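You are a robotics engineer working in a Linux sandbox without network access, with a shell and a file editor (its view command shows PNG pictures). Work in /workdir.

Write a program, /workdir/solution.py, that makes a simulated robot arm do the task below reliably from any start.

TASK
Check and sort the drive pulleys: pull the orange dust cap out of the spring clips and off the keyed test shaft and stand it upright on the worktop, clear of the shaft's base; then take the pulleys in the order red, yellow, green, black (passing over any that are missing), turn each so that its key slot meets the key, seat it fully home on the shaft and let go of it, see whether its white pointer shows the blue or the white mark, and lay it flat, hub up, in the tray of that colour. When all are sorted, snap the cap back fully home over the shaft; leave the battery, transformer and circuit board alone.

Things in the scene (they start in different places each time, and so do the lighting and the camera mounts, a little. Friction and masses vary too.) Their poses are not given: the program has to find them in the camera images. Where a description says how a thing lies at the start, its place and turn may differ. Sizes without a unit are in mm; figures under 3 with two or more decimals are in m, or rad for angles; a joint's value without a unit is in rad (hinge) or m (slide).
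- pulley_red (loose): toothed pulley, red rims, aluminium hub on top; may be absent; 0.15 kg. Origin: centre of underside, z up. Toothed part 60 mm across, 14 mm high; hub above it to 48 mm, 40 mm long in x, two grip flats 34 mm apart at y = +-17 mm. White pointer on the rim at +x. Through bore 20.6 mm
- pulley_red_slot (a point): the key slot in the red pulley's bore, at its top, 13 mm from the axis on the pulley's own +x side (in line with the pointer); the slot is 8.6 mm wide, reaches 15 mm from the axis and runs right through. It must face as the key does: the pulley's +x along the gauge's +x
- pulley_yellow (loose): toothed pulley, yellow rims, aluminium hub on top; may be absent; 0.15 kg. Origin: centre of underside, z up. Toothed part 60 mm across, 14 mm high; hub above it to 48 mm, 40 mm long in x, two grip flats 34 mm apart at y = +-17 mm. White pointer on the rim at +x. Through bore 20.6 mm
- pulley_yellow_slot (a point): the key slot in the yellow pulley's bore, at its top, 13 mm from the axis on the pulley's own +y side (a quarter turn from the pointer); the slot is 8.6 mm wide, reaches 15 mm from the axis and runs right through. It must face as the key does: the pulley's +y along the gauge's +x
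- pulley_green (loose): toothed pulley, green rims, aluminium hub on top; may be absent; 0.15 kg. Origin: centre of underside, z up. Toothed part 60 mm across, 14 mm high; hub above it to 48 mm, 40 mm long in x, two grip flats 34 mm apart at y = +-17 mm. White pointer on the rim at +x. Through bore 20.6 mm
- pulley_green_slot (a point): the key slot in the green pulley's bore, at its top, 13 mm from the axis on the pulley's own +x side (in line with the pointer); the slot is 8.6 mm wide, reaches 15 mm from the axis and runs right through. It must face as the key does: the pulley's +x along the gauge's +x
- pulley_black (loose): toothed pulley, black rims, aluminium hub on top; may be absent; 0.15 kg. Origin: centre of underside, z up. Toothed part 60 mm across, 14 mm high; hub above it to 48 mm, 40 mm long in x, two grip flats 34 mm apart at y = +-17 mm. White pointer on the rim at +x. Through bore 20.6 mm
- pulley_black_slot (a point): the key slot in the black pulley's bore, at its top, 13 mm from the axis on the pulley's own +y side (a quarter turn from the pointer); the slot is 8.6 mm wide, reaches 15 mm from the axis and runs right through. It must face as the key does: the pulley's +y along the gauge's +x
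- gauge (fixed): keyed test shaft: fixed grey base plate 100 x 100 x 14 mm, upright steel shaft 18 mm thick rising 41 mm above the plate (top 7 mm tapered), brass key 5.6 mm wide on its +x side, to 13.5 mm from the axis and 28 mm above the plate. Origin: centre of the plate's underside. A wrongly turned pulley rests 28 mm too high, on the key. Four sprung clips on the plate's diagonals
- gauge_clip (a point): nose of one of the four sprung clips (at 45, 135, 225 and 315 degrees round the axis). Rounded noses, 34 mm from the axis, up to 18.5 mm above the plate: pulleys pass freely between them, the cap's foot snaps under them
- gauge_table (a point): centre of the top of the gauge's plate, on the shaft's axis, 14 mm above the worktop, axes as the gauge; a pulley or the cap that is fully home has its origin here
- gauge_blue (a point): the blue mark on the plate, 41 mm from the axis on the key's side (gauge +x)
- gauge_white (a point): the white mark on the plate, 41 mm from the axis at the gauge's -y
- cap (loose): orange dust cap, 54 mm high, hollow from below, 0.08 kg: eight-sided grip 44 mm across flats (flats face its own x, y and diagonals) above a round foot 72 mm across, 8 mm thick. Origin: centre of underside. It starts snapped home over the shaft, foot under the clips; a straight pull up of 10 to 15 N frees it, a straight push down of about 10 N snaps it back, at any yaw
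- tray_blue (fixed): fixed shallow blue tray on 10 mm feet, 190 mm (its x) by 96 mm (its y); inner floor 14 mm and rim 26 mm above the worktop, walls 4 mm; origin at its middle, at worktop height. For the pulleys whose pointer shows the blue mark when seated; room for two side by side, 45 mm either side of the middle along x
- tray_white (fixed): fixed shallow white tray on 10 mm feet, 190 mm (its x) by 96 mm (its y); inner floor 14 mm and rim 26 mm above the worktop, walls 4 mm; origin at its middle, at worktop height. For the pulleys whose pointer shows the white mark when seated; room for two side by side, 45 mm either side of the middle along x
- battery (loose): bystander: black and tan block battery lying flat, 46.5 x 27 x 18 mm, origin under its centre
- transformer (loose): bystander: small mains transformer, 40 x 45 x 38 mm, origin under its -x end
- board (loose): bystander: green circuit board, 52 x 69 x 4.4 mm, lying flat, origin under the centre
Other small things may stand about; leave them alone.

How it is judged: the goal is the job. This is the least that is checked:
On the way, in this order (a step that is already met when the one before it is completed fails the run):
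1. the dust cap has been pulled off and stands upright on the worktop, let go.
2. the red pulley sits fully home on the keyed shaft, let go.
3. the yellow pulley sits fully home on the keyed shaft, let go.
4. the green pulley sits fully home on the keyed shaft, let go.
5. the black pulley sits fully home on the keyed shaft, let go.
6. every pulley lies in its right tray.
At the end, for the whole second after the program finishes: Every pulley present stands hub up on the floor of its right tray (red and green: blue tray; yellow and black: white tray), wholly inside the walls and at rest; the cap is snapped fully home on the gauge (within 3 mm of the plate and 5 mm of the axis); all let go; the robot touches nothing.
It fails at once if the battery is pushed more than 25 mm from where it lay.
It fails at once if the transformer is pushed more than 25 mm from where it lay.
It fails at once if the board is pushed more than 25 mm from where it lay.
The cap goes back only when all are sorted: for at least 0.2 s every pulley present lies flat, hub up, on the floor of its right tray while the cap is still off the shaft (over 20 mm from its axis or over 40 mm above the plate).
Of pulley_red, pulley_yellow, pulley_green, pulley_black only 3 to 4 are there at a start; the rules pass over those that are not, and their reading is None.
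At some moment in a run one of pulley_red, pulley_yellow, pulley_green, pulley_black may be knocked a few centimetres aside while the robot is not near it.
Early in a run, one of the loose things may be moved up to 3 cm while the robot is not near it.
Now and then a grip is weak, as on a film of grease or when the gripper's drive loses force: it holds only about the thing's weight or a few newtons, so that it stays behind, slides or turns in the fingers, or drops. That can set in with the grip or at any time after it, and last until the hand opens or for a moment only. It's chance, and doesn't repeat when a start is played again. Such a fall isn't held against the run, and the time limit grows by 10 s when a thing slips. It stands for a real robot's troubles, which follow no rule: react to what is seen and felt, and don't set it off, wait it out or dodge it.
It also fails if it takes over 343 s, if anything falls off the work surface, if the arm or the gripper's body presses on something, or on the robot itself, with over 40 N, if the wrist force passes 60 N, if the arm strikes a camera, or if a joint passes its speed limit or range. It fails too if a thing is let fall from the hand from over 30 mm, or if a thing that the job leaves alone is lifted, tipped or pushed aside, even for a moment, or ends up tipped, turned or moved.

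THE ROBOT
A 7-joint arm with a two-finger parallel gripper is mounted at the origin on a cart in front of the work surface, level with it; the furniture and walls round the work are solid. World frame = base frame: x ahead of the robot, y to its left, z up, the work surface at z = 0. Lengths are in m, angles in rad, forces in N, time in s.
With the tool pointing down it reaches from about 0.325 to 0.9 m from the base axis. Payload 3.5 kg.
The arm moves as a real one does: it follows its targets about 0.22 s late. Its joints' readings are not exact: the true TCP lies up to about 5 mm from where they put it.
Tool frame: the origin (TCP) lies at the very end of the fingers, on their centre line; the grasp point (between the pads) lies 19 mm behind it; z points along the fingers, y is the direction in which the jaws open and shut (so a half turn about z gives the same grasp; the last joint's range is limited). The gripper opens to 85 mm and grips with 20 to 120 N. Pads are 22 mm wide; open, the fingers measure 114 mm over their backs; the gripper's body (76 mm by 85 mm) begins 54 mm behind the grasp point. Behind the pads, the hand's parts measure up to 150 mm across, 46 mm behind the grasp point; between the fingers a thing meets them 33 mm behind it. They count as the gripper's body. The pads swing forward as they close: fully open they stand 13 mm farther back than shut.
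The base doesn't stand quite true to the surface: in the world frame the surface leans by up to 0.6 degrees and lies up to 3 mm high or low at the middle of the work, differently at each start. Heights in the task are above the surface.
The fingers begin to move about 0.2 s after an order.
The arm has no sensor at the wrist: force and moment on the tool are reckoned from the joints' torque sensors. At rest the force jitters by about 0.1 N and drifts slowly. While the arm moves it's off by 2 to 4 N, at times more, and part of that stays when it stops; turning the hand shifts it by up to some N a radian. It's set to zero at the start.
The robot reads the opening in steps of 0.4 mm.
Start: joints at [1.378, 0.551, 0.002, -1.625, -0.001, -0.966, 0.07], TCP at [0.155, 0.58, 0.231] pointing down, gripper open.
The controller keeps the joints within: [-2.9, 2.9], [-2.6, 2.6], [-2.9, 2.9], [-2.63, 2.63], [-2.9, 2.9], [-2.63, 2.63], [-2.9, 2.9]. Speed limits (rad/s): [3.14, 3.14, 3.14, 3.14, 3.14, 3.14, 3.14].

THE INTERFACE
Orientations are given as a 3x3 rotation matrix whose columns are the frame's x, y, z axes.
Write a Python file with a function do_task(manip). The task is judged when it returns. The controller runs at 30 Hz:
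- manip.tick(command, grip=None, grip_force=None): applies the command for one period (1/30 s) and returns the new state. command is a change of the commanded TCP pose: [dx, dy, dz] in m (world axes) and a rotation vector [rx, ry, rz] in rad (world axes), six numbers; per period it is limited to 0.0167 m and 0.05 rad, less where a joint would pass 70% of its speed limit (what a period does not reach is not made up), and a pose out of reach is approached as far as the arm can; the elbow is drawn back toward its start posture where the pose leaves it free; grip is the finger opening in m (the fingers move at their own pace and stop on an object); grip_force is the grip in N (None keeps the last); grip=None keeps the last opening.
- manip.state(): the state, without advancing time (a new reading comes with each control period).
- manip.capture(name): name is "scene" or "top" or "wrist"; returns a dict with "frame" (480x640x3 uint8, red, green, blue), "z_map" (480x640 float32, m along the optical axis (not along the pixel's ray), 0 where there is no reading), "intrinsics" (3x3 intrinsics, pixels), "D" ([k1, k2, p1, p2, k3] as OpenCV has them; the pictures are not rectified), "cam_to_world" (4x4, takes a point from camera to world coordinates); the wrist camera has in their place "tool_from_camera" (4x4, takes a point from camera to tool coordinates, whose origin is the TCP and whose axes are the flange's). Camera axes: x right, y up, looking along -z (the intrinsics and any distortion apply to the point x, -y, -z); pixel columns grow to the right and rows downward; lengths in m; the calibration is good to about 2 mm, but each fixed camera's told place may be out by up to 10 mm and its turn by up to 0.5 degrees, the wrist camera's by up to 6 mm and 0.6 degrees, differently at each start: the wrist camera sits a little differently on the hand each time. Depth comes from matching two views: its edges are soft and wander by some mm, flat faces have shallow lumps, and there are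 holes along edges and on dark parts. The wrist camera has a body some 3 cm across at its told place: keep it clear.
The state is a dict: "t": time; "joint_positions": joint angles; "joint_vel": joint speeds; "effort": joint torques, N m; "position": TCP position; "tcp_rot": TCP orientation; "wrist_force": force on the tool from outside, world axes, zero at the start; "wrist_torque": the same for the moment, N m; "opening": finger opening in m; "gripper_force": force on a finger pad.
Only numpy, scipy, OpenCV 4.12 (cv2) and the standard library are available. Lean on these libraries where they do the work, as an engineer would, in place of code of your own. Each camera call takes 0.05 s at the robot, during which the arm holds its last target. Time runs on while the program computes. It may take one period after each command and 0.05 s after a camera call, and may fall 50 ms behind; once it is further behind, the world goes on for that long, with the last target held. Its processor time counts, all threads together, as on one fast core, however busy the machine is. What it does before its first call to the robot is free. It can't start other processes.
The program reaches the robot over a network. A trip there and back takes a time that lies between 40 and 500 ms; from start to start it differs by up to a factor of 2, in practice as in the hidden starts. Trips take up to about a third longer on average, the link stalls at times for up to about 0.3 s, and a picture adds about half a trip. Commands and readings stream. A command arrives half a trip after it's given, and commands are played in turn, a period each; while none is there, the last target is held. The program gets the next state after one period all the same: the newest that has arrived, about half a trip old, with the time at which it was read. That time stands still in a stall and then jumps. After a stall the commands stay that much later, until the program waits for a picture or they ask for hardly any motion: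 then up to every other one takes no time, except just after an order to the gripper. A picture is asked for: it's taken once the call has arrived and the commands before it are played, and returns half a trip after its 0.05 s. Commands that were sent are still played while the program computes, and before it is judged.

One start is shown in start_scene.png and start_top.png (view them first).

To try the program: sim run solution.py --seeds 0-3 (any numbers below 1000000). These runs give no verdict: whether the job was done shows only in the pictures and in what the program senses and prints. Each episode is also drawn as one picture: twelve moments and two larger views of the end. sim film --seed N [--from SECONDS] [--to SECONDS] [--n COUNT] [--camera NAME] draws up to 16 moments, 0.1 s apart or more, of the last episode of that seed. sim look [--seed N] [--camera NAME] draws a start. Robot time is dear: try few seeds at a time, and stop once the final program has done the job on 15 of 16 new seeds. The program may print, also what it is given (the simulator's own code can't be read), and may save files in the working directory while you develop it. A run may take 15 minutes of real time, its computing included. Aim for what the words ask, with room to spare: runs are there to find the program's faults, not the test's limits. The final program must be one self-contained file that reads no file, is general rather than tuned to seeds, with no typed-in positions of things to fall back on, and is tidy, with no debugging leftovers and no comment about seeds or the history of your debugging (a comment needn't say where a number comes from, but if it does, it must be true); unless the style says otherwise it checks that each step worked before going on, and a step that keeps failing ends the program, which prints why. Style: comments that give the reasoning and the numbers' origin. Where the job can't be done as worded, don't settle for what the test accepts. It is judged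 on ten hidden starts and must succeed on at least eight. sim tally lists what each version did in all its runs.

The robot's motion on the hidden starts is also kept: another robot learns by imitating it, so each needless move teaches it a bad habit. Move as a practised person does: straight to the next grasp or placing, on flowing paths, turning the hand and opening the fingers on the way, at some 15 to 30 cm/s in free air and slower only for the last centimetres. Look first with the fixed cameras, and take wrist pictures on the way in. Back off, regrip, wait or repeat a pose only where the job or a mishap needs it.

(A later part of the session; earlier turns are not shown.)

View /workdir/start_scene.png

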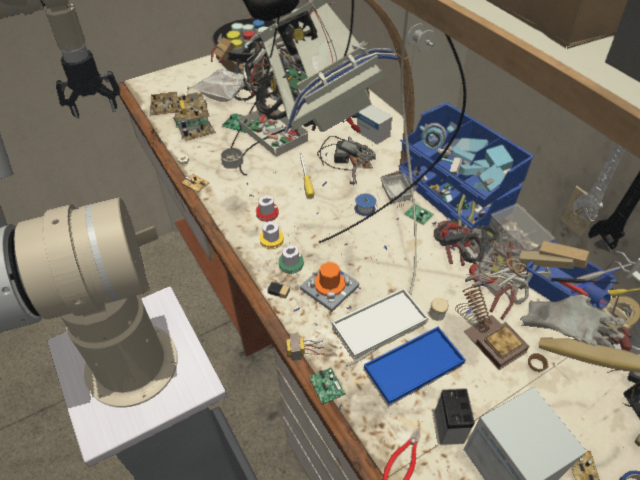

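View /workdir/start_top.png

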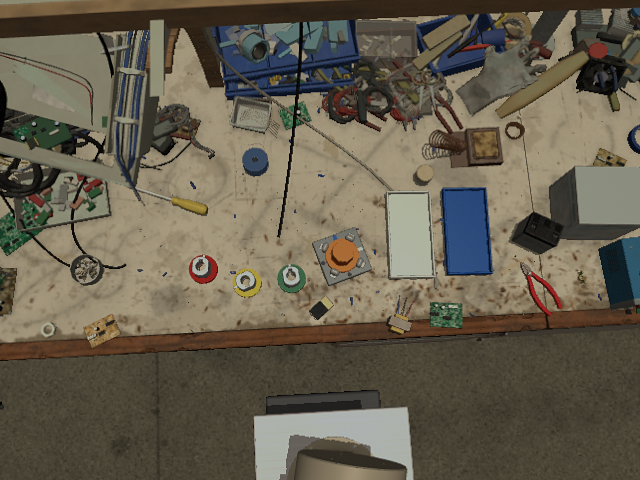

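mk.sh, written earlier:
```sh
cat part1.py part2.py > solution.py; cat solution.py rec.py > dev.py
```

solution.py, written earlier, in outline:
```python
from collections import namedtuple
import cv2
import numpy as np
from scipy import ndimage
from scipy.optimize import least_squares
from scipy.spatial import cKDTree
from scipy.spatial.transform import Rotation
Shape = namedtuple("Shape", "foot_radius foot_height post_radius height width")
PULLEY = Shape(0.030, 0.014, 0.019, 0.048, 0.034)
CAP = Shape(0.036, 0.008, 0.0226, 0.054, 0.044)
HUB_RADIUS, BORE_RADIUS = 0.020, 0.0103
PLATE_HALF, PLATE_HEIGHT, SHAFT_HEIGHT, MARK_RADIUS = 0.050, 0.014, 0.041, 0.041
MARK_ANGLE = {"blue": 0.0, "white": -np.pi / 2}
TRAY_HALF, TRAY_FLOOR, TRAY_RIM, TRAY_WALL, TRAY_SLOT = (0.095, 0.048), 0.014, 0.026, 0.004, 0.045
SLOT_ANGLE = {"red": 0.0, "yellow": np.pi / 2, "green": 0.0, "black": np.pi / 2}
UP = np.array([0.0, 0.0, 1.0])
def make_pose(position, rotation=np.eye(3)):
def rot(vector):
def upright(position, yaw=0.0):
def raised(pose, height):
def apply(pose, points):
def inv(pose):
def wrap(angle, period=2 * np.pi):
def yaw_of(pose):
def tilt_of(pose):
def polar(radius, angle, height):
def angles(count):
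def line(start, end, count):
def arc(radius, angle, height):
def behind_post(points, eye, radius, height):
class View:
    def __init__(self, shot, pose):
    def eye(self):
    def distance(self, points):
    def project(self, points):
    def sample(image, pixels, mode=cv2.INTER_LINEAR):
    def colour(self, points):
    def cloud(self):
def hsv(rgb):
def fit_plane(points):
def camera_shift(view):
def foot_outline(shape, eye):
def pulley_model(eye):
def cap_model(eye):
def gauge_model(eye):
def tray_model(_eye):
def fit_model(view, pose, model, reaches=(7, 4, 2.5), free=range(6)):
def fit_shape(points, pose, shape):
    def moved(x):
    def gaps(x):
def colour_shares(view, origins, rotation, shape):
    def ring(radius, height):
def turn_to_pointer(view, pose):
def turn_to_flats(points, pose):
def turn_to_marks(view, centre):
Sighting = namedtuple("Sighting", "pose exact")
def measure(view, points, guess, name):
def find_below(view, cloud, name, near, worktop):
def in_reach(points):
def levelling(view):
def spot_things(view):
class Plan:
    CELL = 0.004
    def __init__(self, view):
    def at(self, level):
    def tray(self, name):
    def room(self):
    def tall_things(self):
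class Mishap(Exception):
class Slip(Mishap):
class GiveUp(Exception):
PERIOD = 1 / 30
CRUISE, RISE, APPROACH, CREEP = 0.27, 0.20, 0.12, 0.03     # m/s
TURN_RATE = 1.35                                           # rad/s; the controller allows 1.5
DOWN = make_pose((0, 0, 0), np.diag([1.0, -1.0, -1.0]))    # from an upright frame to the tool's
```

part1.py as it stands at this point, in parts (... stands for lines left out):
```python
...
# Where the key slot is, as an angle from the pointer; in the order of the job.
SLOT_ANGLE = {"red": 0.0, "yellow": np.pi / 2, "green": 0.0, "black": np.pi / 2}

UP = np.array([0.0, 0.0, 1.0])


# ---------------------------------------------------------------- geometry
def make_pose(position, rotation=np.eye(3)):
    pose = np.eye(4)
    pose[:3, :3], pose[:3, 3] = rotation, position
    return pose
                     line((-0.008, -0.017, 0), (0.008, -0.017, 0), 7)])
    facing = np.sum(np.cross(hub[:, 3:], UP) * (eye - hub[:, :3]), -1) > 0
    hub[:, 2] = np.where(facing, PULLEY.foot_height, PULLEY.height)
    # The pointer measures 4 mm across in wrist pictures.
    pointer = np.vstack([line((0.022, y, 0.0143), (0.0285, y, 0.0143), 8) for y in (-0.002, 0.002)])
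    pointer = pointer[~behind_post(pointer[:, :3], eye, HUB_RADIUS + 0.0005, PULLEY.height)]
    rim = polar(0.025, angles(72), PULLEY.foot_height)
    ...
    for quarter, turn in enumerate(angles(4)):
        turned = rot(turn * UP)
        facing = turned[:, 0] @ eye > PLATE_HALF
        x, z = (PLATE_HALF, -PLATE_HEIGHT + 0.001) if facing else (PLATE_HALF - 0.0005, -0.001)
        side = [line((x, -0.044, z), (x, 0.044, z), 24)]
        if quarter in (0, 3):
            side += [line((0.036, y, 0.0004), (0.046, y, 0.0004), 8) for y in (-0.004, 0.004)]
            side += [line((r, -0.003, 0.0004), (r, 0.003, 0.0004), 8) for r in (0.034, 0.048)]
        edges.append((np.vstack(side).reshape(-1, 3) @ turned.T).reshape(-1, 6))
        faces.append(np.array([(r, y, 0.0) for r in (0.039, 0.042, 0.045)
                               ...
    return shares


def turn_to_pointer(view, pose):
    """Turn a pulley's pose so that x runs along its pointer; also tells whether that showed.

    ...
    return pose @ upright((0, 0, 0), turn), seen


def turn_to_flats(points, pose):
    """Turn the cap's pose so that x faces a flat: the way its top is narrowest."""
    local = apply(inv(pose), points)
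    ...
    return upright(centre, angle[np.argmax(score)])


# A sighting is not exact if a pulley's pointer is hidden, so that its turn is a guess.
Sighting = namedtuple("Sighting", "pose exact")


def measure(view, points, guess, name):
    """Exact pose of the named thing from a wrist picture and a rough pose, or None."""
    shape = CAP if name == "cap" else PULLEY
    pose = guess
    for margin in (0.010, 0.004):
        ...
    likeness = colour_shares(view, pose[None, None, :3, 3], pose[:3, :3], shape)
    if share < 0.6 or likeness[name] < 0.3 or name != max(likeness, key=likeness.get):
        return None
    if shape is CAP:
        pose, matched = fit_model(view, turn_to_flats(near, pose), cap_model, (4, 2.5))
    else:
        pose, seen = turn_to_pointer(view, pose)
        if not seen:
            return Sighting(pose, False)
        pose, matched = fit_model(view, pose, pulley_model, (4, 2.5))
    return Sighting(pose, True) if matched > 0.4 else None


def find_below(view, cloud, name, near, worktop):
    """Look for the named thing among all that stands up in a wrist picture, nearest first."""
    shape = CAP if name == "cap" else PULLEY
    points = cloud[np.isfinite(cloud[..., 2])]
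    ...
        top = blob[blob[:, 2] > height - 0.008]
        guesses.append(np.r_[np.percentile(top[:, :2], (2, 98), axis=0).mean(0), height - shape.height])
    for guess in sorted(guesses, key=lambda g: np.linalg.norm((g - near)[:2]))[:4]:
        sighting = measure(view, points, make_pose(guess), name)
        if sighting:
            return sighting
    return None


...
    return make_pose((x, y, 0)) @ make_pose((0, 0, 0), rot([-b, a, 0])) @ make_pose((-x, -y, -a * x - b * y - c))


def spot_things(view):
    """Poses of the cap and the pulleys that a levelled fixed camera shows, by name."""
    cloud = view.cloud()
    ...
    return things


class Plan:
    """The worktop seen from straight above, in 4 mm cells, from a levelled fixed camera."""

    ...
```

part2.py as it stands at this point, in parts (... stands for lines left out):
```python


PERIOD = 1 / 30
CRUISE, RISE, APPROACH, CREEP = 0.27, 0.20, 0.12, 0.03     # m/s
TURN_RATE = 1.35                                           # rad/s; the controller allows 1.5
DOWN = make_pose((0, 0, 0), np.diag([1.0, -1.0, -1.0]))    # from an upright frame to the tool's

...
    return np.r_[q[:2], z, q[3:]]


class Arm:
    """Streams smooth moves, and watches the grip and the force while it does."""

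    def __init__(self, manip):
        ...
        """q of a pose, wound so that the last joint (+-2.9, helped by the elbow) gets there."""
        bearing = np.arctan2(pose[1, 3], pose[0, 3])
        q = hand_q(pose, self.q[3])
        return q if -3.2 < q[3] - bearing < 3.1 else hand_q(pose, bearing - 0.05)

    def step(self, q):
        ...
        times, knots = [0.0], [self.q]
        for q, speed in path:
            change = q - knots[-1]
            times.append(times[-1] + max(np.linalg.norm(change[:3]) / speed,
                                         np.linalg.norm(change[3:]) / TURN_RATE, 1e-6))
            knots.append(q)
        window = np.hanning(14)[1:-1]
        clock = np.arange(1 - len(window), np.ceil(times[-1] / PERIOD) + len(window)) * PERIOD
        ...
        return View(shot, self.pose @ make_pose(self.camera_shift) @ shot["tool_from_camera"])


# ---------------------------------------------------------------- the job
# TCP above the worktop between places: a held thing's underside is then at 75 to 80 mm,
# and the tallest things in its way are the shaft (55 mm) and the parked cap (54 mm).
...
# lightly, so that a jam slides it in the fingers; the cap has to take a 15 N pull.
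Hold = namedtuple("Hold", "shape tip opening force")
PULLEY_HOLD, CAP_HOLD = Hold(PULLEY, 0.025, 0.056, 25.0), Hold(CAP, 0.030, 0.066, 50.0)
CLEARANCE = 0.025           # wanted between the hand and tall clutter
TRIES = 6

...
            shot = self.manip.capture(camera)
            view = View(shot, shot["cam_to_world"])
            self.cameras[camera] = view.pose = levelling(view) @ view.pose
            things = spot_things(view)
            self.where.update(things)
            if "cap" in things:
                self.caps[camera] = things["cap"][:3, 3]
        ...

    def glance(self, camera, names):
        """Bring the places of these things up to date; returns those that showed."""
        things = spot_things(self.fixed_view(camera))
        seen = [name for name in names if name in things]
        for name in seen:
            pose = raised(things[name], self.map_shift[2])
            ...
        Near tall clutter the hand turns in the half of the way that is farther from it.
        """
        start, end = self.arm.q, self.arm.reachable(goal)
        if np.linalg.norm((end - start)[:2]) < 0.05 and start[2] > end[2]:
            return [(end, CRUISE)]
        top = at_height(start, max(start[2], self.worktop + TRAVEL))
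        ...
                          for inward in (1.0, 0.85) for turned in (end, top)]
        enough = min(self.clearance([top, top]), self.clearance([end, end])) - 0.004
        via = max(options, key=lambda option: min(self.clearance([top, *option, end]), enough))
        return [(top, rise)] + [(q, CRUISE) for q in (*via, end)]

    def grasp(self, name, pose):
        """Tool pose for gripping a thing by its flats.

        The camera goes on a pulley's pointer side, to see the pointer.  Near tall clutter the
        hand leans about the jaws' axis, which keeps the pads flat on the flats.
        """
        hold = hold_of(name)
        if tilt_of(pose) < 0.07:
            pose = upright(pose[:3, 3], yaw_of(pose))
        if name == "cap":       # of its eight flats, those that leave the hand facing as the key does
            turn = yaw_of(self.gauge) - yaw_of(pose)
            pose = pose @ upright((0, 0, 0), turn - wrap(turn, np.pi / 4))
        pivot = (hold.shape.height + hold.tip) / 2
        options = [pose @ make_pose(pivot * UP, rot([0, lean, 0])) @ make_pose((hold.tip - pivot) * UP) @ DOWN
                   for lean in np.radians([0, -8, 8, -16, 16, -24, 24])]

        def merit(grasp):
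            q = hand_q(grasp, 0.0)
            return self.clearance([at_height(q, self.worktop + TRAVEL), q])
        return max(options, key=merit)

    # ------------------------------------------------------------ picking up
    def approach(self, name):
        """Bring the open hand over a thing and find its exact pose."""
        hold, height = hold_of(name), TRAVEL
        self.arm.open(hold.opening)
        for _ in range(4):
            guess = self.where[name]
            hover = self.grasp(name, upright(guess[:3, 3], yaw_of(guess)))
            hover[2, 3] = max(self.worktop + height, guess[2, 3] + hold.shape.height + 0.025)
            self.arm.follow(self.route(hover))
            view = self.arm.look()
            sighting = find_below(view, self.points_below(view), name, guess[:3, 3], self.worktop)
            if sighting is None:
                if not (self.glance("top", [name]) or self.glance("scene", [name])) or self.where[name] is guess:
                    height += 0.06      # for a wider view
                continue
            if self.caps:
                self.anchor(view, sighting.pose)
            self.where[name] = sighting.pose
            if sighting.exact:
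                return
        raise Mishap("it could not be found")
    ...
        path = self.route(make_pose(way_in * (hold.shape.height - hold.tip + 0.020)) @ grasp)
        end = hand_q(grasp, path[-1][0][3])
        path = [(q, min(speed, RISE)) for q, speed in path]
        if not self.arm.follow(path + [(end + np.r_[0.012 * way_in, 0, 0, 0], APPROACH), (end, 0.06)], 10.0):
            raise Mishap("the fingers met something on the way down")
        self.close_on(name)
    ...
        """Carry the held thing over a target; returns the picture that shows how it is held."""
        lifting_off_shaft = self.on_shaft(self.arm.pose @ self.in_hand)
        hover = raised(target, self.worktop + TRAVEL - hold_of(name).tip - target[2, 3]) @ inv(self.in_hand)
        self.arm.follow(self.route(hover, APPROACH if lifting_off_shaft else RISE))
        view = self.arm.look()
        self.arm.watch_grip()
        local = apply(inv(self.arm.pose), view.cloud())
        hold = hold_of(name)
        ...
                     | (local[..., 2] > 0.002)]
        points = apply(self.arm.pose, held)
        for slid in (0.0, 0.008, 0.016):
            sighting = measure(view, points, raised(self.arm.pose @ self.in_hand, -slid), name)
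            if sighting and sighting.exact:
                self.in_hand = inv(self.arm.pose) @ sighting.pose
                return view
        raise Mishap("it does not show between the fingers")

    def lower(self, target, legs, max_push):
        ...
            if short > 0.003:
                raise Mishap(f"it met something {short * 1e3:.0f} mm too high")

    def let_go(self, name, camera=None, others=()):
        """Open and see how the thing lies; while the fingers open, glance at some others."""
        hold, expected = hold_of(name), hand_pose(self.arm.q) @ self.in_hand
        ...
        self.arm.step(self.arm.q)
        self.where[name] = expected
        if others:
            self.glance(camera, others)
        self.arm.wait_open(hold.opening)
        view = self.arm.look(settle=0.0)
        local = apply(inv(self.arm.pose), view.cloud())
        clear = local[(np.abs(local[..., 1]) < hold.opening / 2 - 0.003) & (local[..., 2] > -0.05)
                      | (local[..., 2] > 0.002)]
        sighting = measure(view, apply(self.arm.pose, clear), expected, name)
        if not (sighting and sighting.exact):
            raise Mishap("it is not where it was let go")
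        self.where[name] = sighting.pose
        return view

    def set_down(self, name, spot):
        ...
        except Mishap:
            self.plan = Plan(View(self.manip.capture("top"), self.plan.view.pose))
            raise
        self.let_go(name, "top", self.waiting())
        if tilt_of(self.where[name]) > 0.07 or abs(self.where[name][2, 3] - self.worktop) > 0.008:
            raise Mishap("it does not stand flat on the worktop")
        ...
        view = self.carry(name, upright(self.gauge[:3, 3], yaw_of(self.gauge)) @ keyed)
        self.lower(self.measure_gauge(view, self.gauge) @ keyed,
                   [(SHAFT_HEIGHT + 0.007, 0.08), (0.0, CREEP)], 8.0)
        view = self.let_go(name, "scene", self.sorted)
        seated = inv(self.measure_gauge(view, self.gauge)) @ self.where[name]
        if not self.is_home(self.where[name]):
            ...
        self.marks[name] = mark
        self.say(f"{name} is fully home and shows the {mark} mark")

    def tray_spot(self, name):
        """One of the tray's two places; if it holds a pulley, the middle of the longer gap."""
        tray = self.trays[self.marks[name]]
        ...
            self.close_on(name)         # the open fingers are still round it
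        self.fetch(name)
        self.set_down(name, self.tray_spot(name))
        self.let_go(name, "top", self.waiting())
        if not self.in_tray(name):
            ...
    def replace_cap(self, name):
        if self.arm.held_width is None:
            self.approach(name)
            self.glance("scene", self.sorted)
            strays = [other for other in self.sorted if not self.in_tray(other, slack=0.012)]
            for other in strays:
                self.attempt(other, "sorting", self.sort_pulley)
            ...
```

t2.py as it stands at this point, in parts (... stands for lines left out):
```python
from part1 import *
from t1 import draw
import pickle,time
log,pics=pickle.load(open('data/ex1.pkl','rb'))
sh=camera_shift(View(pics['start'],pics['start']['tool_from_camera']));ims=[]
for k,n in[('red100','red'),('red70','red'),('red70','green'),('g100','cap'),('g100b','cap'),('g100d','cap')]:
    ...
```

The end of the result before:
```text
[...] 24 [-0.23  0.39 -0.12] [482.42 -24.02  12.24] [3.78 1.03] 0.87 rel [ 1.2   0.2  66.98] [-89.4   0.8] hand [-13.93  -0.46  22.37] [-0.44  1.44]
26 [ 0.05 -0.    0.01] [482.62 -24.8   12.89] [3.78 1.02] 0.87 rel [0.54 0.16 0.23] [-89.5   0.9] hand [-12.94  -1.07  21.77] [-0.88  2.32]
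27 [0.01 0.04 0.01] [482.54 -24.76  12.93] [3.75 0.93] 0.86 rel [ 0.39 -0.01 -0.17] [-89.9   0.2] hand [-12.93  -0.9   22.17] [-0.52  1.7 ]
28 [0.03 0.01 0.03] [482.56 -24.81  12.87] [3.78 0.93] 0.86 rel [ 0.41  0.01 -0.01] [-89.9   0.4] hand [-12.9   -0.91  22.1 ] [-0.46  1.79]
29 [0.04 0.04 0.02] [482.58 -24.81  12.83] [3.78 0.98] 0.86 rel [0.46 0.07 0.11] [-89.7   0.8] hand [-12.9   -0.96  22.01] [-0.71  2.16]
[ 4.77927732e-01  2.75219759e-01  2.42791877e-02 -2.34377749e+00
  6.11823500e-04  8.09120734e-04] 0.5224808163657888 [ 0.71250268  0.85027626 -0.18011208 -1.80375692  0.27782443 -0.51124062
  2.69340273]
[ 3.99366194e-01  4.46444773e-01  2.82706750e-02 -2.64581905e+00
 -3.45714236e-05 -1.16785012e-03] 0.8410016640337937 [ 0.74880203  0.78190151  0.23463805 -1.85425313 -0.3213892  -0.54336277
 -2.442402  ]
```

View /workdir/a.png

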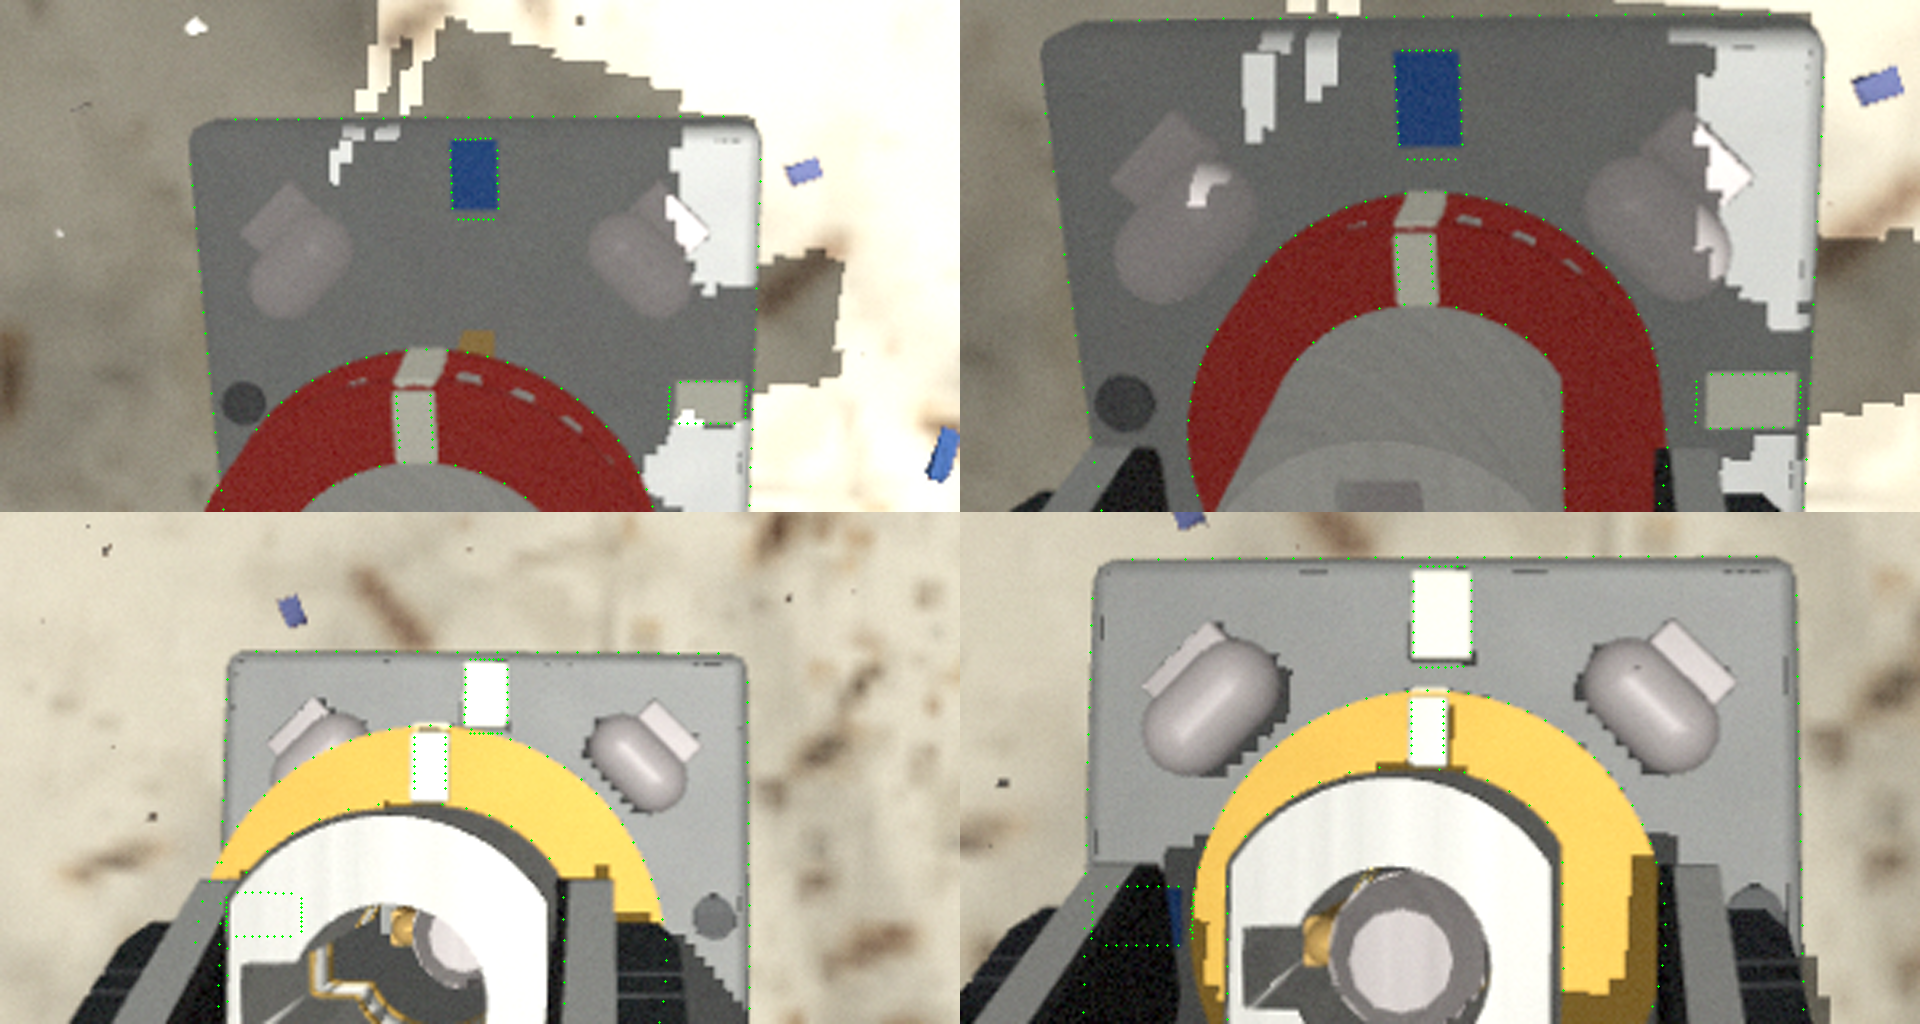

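```bash
cd /workdir; python3 - <<'E'
def sub(s,a,b,n=1):
    assert s.count(a)>=1,a
    return s.replace(a,b)
def between(s,a,b,new):
    i=s.index(a);j=s.index(b,i);return s[:i]+new+s[j:]
s=open('part1.py').read()
s=sub(s,"measures 4 mm across","measures 5 mm across")
s=sub(s,"for y in (-0.002, 0.002)","for y in (-0.0025, 0.0025)")
s=sub(s,"line((0.022, y, 0.0143), (0.0285, y, 0.0143), 8)","line((0.022, y, 0.0145), (0.028, y, 0.0145), 8)")
s=sub(s,"for r in (0.034, 0.048)","for r in (0.035, 0.047)")
s=sub(s,"(PLATE_HALF, -PLATE_HEIGHT + 0.001) if facing","(PLATE_HALF - 0.0003, -0.012) if facing")
s=between(s,"def turn_to_pointer","def turn_to_flats",'''def pointer_score(view, pose):
    """For each of 180 turns, how much a pulley's rim shows a white stripe there."""
    ring = polar(np.array([[0.0235], [0.026], [0.028]]), angles(180), PULLEY.foot_height)
    shows = ~behind_post(ring, apply(inv(pose), view.eye), HUB_RADIUS - 0.001, PULLEY.height)
    white = ndimage.uniform_filter1d(np.log(view.colour(apply(pose, ring)).min(-1) + 20), 3, mode="wrap")
    # A stripe is whiter than the rim 12 degrees to both sides; a shadow's edge is not.
    stripe = white - np.maximum(np.roll(white, 6, 1), np.roll(white, -6, 1))
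    return np.sum(stripe * shows, 0) / np.maximum(shows.sum(0), 2)


def pointer_yaw(view, pose):
    """The way a pulley's white pointer faces, or None if it does not show."""
    score = pointer_score(view, pose)
    if score.max() < 0.2:
        return None
    return yaw_of(pose @ upright((0, 0, 0), angles(180)[np.argmax(score)]))


def turn_to_slot(view, pose, name):
    """Turn a pulley's pose to where slot and flats break the hub's top face, and the pointer shows."""
    ring = apply(pose, polar(np.array([[0.0122], [0.0187]]), angles(180), PULLEY.height))
    depth = view.sample(view.depth, view.project(ring), cv2.INTER_NEAREST)
    broken = np.minimum(np.abs(depth - view.distance(ring)) / 0.005, 1)
    slot = ndimage.uniform_filter1d(broken[0], 19, mode="wrap")
    flat = ndimage.uniform_filter1d(broken[1], 25, mode="wrap")
    score = (np.roll(slot, -round(SLOT_ANGLE[name] / angles(180)[1]))
             + (np.roll(flat, 45) + np.roll(flat, -45)) / 2 + pointer_score(view, pose).clip(0, 0.5))
    return pose @ upright((0, 0, 0), angles(180)[np.argmax(score)])


''')
s=between(s,"# A sighting is not exact","def measure(","")
s=between(s,'''    if shape is CAP:
        pose, matched = fit_model''',"def find_below",'''    if shape is CAP:
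        pose, matched = fit_model(view, turn_to_flats(near, pose), cap_model, (4, 2.5))
    else:
        pose, matched = fit_model(view, turn_to_slot(view, pose, name), pulley_model, (4, 2.5))
    return pose if matched > 0.4 else None


''')
s=sub(s,'''        sighting = measure(view, points, make_pose(guess), name)
        if sighting:
            return sighting
''','''        pose = measure(view, points, make_pose(guess), name)
        if pose is not None:
            return pose
''')
s=between(s,"def spot_things","class Plan:",'''def spot_things(view, levels):
    """Rough poses of those things that a levelled fixed camera shows.

    `levels` gives, by name, the things to look for and how high their undersides are.
    """
    cloud = view.cloud()
    valid = np.isfinite(cloud[..., 2])
    height = (cv2.GaussianBlur(np.where(valid, cloud[..., 2], 0.0), (0, 0), 1.5)
              / (cv2.GaussianBlur(valid.astype(float), (0, 0), 1.5) + 1e-6))
    summits = (height == ndimage.maximum_filter(height, 11)) & (height > 0.024) & (height < 0.10)
    around = np.stack(np.meshgrid(*[np.arange(-0.015, 0.0151, 0.003)] * 2, 0.0), -1).reshape(-1, 1, 3)
    kinds = {(shape_of(name), level) for name, level in levels.items()}
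    things, merits = {}, {}
    for row, col in np.argwhere(summits):
        window = np.s_[max(row - 10, 0):row + 11, max(col - 10, 0):col + 11]
        top = cloud[window][valid[window] & (height[window] > 0.75 * height[row, col])]
        if not 8 < len(top) < 170 or not in_reach(top.mean(0)):
            continue
        for shape, level in kinds:
            if not -0.03 < height[row, col] - level - shape.height < 0.015:     # soft depth reads low
                continue
            ray = top.mean(0) - view.eye
            centre = view.eye + ray * (level + shape.height - view.eye[2]) / ray[2] - shape.height * UP
            likeness = colour_shares(view, centre + around, np.eye(3), shape)
            name = max(likeness, key=lambda key: likeness[key].max())
            if levels.get(name) != level or likeness[name].max() < 0.8:
                continue
            best = likeness[name] > likeness[name].max() - 0.05
            pose, matched = fit_model(view, make_pose(centre + around[best, 0].mean(0)),
                                      cap_model if shape is CAP else pulley_model, (2.5, 1.5), (0, 1))
            if matched + likeness[name].max() > merits.get(name, 1.45):
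                merits[name], things[name] = matched + likeness[name].max(), pose
    for name in things.keys() - {"cap"}:
        position, yaw = things[name][:3, 3], pointer_yaw(view, things[name])
        if yaw is None:     # then it is behind the hub
            yaw = np.arctan2(position[1] - view.eye[1], position[0] - view.eye[0])
        things[name] = upright(position, yaw)
    return things


''')
s=s.replace('shape = CAP if name == "cap" else PULLEY','shape = shape_of(name)')
s=sub(s,'''UP = np.array([0.0, 0.0, 1.0])
''','''UP = np.array([0.0, 0.0, 1.0])


def shape_of(name):
    return CAP if name == "cap" else PULLEY
''')
open('part1.py','w').write(s)

s=open('part2.py').read()
s=sub(s,"CRUISE, RISE, APPROACH, CREEP = 0.27, 0.20, 0.12, 0.03     # m/s","CRUISE, RISE, APPROACH, ARRIVE, CREEP = 0.27, 0.20, 0.12, 0.06, 0.03       # m/s")
s=sub(s,"TURN_RATE = 1.35                                           # rad/s; the controller allows 1.5","TURN_RATE = 1.4             # rad/s on the fast legs; the controller allows 1.5")
s=sub(s,"return q if -3.2 < q[3] - bearing < 3.1 else hand_q(pose, bearing - 0.05)","return q if abs(q[3] - bearing) < 3.2 else hand_q(pose, bearing)")
s=sub(s,'''            times.append(times[-1] + max(np.linalg.norm(change[:3]) / speed,
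                                         np.linalg.norm(change[3:]) / TURN_RATE, 1e-6))
''','''            times.append(times[-1] + duration(change, speed))
''')
s=sub(s,'''class Arm:
''','''def duration(change, speed):
    """Time for a change of q; on slow legs the hand turns slowly too."""
    return max(np.linalg.norm(change[:3]) / speed,
               np.linalg.norm(change[3:]) / (TURN_RATE * min(1, speed / RISE)), 1e-6)


class Arm:
''')
s=between(s,"    def look(","# ---------------------------------------------------------------- the job",'''    def is_at(self, q):
        change = hand_q(self.pose, q[3]) - q
        return np.linalg.norm(change[:3]) < 0.0005 and np.linalg.norm(change[3:]) < 0.005

    def look(self, settle=0.3):
        """A wrist picture at rest; the arm is 0.22 s late and takes a little more to settle."""
        self.wait(settle)
        for _ in range(5):
            shot = self.manip.capture("wrist")
            self.state = self.manip.state()
            if self.is_at(self.q):
                break
            # Either it was still moving, or it rests elsewhere than reckoned (as after the start).
            then = hand_q(self.pose, self.q[3])
            self.wait(0.17)
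            if self.is_at(then):
                self.q = hand_q(self.pose, self.q[3])
                break
        return View(shot, self.pose @ make_pose(self.camera_shift) @ shot["tool_from_camera"])


''')
s=sub(s,"CLEARANCE = 0.025           # wanted between the hand and tall clutter","CLEARANCE = 0.04            # wanted from tall clutter, whose thin cables do not show in depth")
s=sub(s,"            things = spot_things(view)\n","            things = spot_things(view, {\"cap\": PLATE_HEIGHT, **dict.fromkeys(SLOT_ANGLE, 0.0)})\n")
s=sub(s,"        things = spot_things(self.fixed_view(camera))\n","        things = spot_things(self.fixed_view(camera),\n                             {name: TRAY_FLOOR if name in self.sorted else 0.0 for name in names})\n")
s=between(s,"        return [(top, rise)] +","    # ------------------------------------------------------------ picking up",'''        return [(top, rise)] + [(q, CRUISE) for q in (*via, end)]

    def go_and_look(self, goal, rise=RISE):
        """Travel to a tool pose, easing in over the last 15 mm or so, and take a wrist picture."""
        path = self.route(goal, rise)
        end = path[-1][0]
        last_leg = end - (path[-2][0] if len(path) > 1 else self.arm.q)
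        easing = min(0.25 / duration(last_leg, ARRIVE), 1.0)
        self.arm.follow(path[:-1] + [(end - easing * last_leg, CRUISE), (end, ARRIVE)])
        return self.arm.look()

    def grasp(self, name, pose):
        """Tool pose for gripping a thing by its flats: clear of clutter, and with little turning.

        Near tall clutter the hand leans about the jaws' axis, so the pads stay flat on the flats.
        """
        hold, now = hold_of(name), self.arm.q
        if tilt_of(pose) < 0.07:
            pose = upright(pose[:3, 3], yaw_of(pose))
        pivot = (hold.shape.height + hold.tip) / 2
        options = []
        for turn in angles(8 if name == "cap" else 2):
            for lean in np.radians([0, -8, 8, -16, 16, -24, 24]):
                grasp = (pose @ upright(pivot * UP, turn) @ make_pose((0, 0, 0), rot([0, lean, 0]))
                         @ make_pose((hold.tip - pivot) * UP) @ DOWN)
                q = self.arm.reachable(grasp)
                # Costs are in radians of the last joint.
                cost = abs(q[3] - np.arctan2(q[1], q[0]) - now[3] + np.arctan2(now[1], now[0])) + 2 * abs(lean)
                if name in self.waiting():
                    cost += abs(q[3] - wrap(yaw_of(self.gauge) - SLOT_ANGLE[name] + turn))
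                    # Half turned, the hub hides the pointer from the wrist camera.  At the white
                    # mark the scene camera sees it instead; at the blue one a finger is in the way.
                    cost += 0 if turn == 0 else 0.8 if SLOT_ANGLE[name] else 5.0
                options.append((cost, q, grasp))
        best, least = None, np.inf
        for cost, q, grasp in sorted(options, key=lambda option: option[0]):
            if cost < least:
                cost += 200 * (CLEARANCE - self.clearance([at_height(q, self.worktop + TRAVEL), q]))
                if cost < least:
                    best, least = grasp, cost
        return best

''')
s=between(s,"            self.arm.follow(self.route(hover))\n","    def take(",'''            view = self.go_and_look(hover)
            pose = find_below(view, self.points_below(view), name, guess[:3, 3], self.worktop)
            if pose is not None:
                if self.caps:
                    self.anchor(view, pose)
                self.where[name] = pose
                return
            self.glance("top", [name]) or self.glance("scene", [name])
            if self.where[name] is guess:
                height += 0.06      # for a wider view
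        raise Mishap("it could not be found")

''')
s=sub(s,"(end, 0.06)]","(end, ARRIVE)]")
s=sub(s,'''        self.arm.follow(self.route(hover, APPROACH if lifting_off_shaft else RISE))
        view = self.arm.look()
''','''        view = self.go_and_look(hover, APPROACH if lifting_off_shaft else RISE)
''')
s=sub(s,'''            sighting = measure(view, points, raised(self.arm.pose @ self.in_hand, -slid), name)
            if sighting and sighting.exact:
                self.in_hand = inv(self.arm.pose) @ sighting.pose
                return view
''','''            pose = measure(view, points, raised(self.arm.pose @ self.in_hand, -slid), name)
            if pose is not None:
                self.in_hand = inv(self.arm.pose) @ pose
                if name != "cap":       # the pads hide the flats, but lie flat on them
                    self.in_hand = self.in_hand @ upright((0, 0, 0), -np.arctan(self.in_hand[1, 0] / self.in_hand[1, 1]))
                return view
''')
s=sub(s,'''        sighting = measure(view, apply(self.arm.pose, clear), expected, name)
        if not (sighting and sighting.exact):
            raise Mishap("it is not where it was let go")
        self.where[name] = sighting.pose
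''','''        pose = measure(view, apply(self.arm.pose, clear), expected, name)
        if pose is None:
            raise Mishap("it is not where it was let go")
        self.where[name] = pose
''')
s=sub(s,"def let_go(self, name, camera=None, others=()):","def let_go(self, name, others=()):")
s=sub(s,"            self.glance(camera, others)\n","            self.glance(\"top\", others)\n")
s=s.replace('self.let_go(name, "top", ','self.let_go(name, ')
s=between(s,'        view = self.let_go(name, "scene", self.sorted)',"    def tray_spot",'''        view = self.let_go(name, self.sorted)
        seated = inv(self.measure_gauge(view, self.gauge)) @ self.where[name]
        if not self.is_home(self.where[name]):
            raise Mishap(f"it rests {seated[2, 3] * 1e3:.1f} mm above the plate")
        self.marks[name] = self.read_pointer(name, view)
        self.say(f"{name} is fully home and shows the {self.marks[name]} mark")

    def read_pointer(self, name, view):
        """The mark at which the seated pulley's pointer is seen."""
        pose = self.where[name]

        def mark_in(view, pose):
            yaw = pointer_yaw(view, pose)
            # A stripe that does not go with the slot is a glint.
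            if yaw is not None and abs(wrap(yaw - yaw_of(pose))) < 0.3:
                for mark, angle in MARK_ANGLE.items():
                    if abs(wrap(yaw - yaw_of(self.gauge) - angle)) < 0.3:
                        return mark
            return None
        mark = mark_in(view, pose) or mark_in(self.fixed_view("scene"), raised(pose, -self.map_shift[2]))
        if mark is None:        # lift the hand and draw it back until its camera is over the pointer
            hover = self.arm.pose
            hover[:3, 3] += apply(pose, np.array([0.025, 0, 0])) - view.eye
            hover[2, 3] = self.worktop + TRAVEL
            mark = mark_in(self.go_and_look(hover), pose)
        if mark is None:
            raise Mishap("its pointer shows neither mark")
        return mark

''')
s=sub(s,'''            self.glance("scene", self.sorted)
            strays''','''            self.glance("top", self.sorted)
            strays''')
s=sub(s,"if np.linalg.norm((end - start)[:2]) < 0.05 and start[2] > end[2]:","if np.linalg.norm((end - start)[:2]) < 0.05 and start[2] > end[2] + 0.005:")
open('part2.py','w').write(s)
E
sh mk.sh; sed -i 's/r.pose/r/g' v11.py; python3 v11.py; python3 - <<'E'
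from solution import *
import pickle
log,pics=pickle.load(open('data/ex1.pkl','rb'))
sh=camera_shift(View(pics['start'],pics['start']['tool_from_camera']))
for k,n in[('red100','red'),('red100','green'),('red100','yellow'),('g100','cap'),('g100b','cap'),('g100d','cap')]:
    c=pics[k];H=make_pose(c['state']['position'],c['state']['tcp_rot']);v=View(c,H@make_pose(sh)@c['tool_from_camera'])
    cl=v.cloud();cl[apply(inv(H),cl)[...,2]<.005]=np.nan
    s=find_below(v,cl,n,H[:3,3],0.)
    if s is None: print(n,None);continue
    if n=='cap':
        g,m=fit_model(v,turn_to_marks(v,s[:3,3]),gauge_model,(10,6,3.5,2.5));print(((inv(g)@s)[:3,3]*1e3).round(2),m)
    else: print(n,yaw_of(s),pointer_yaw(v,s))
E
```

View /workdir/a.png

```text
red -1.4652947370735867 -1.4652947370735867
green 1.822866768239963 1.822866768239963
yellow 1.0045903511617313 None
[-0.32  0.16  0.13] 0.8561643835616438
[0.03 0.21 0.11] 0.8986486486486487
[ 0.11 -0.16  0.11] 0.8376068376068376
  File "/workdir/v11.py", line 15
    for,mod in((g,gauge_model),(r,pulley_model)):
       ^
SyntaxError: invalid syntax
```

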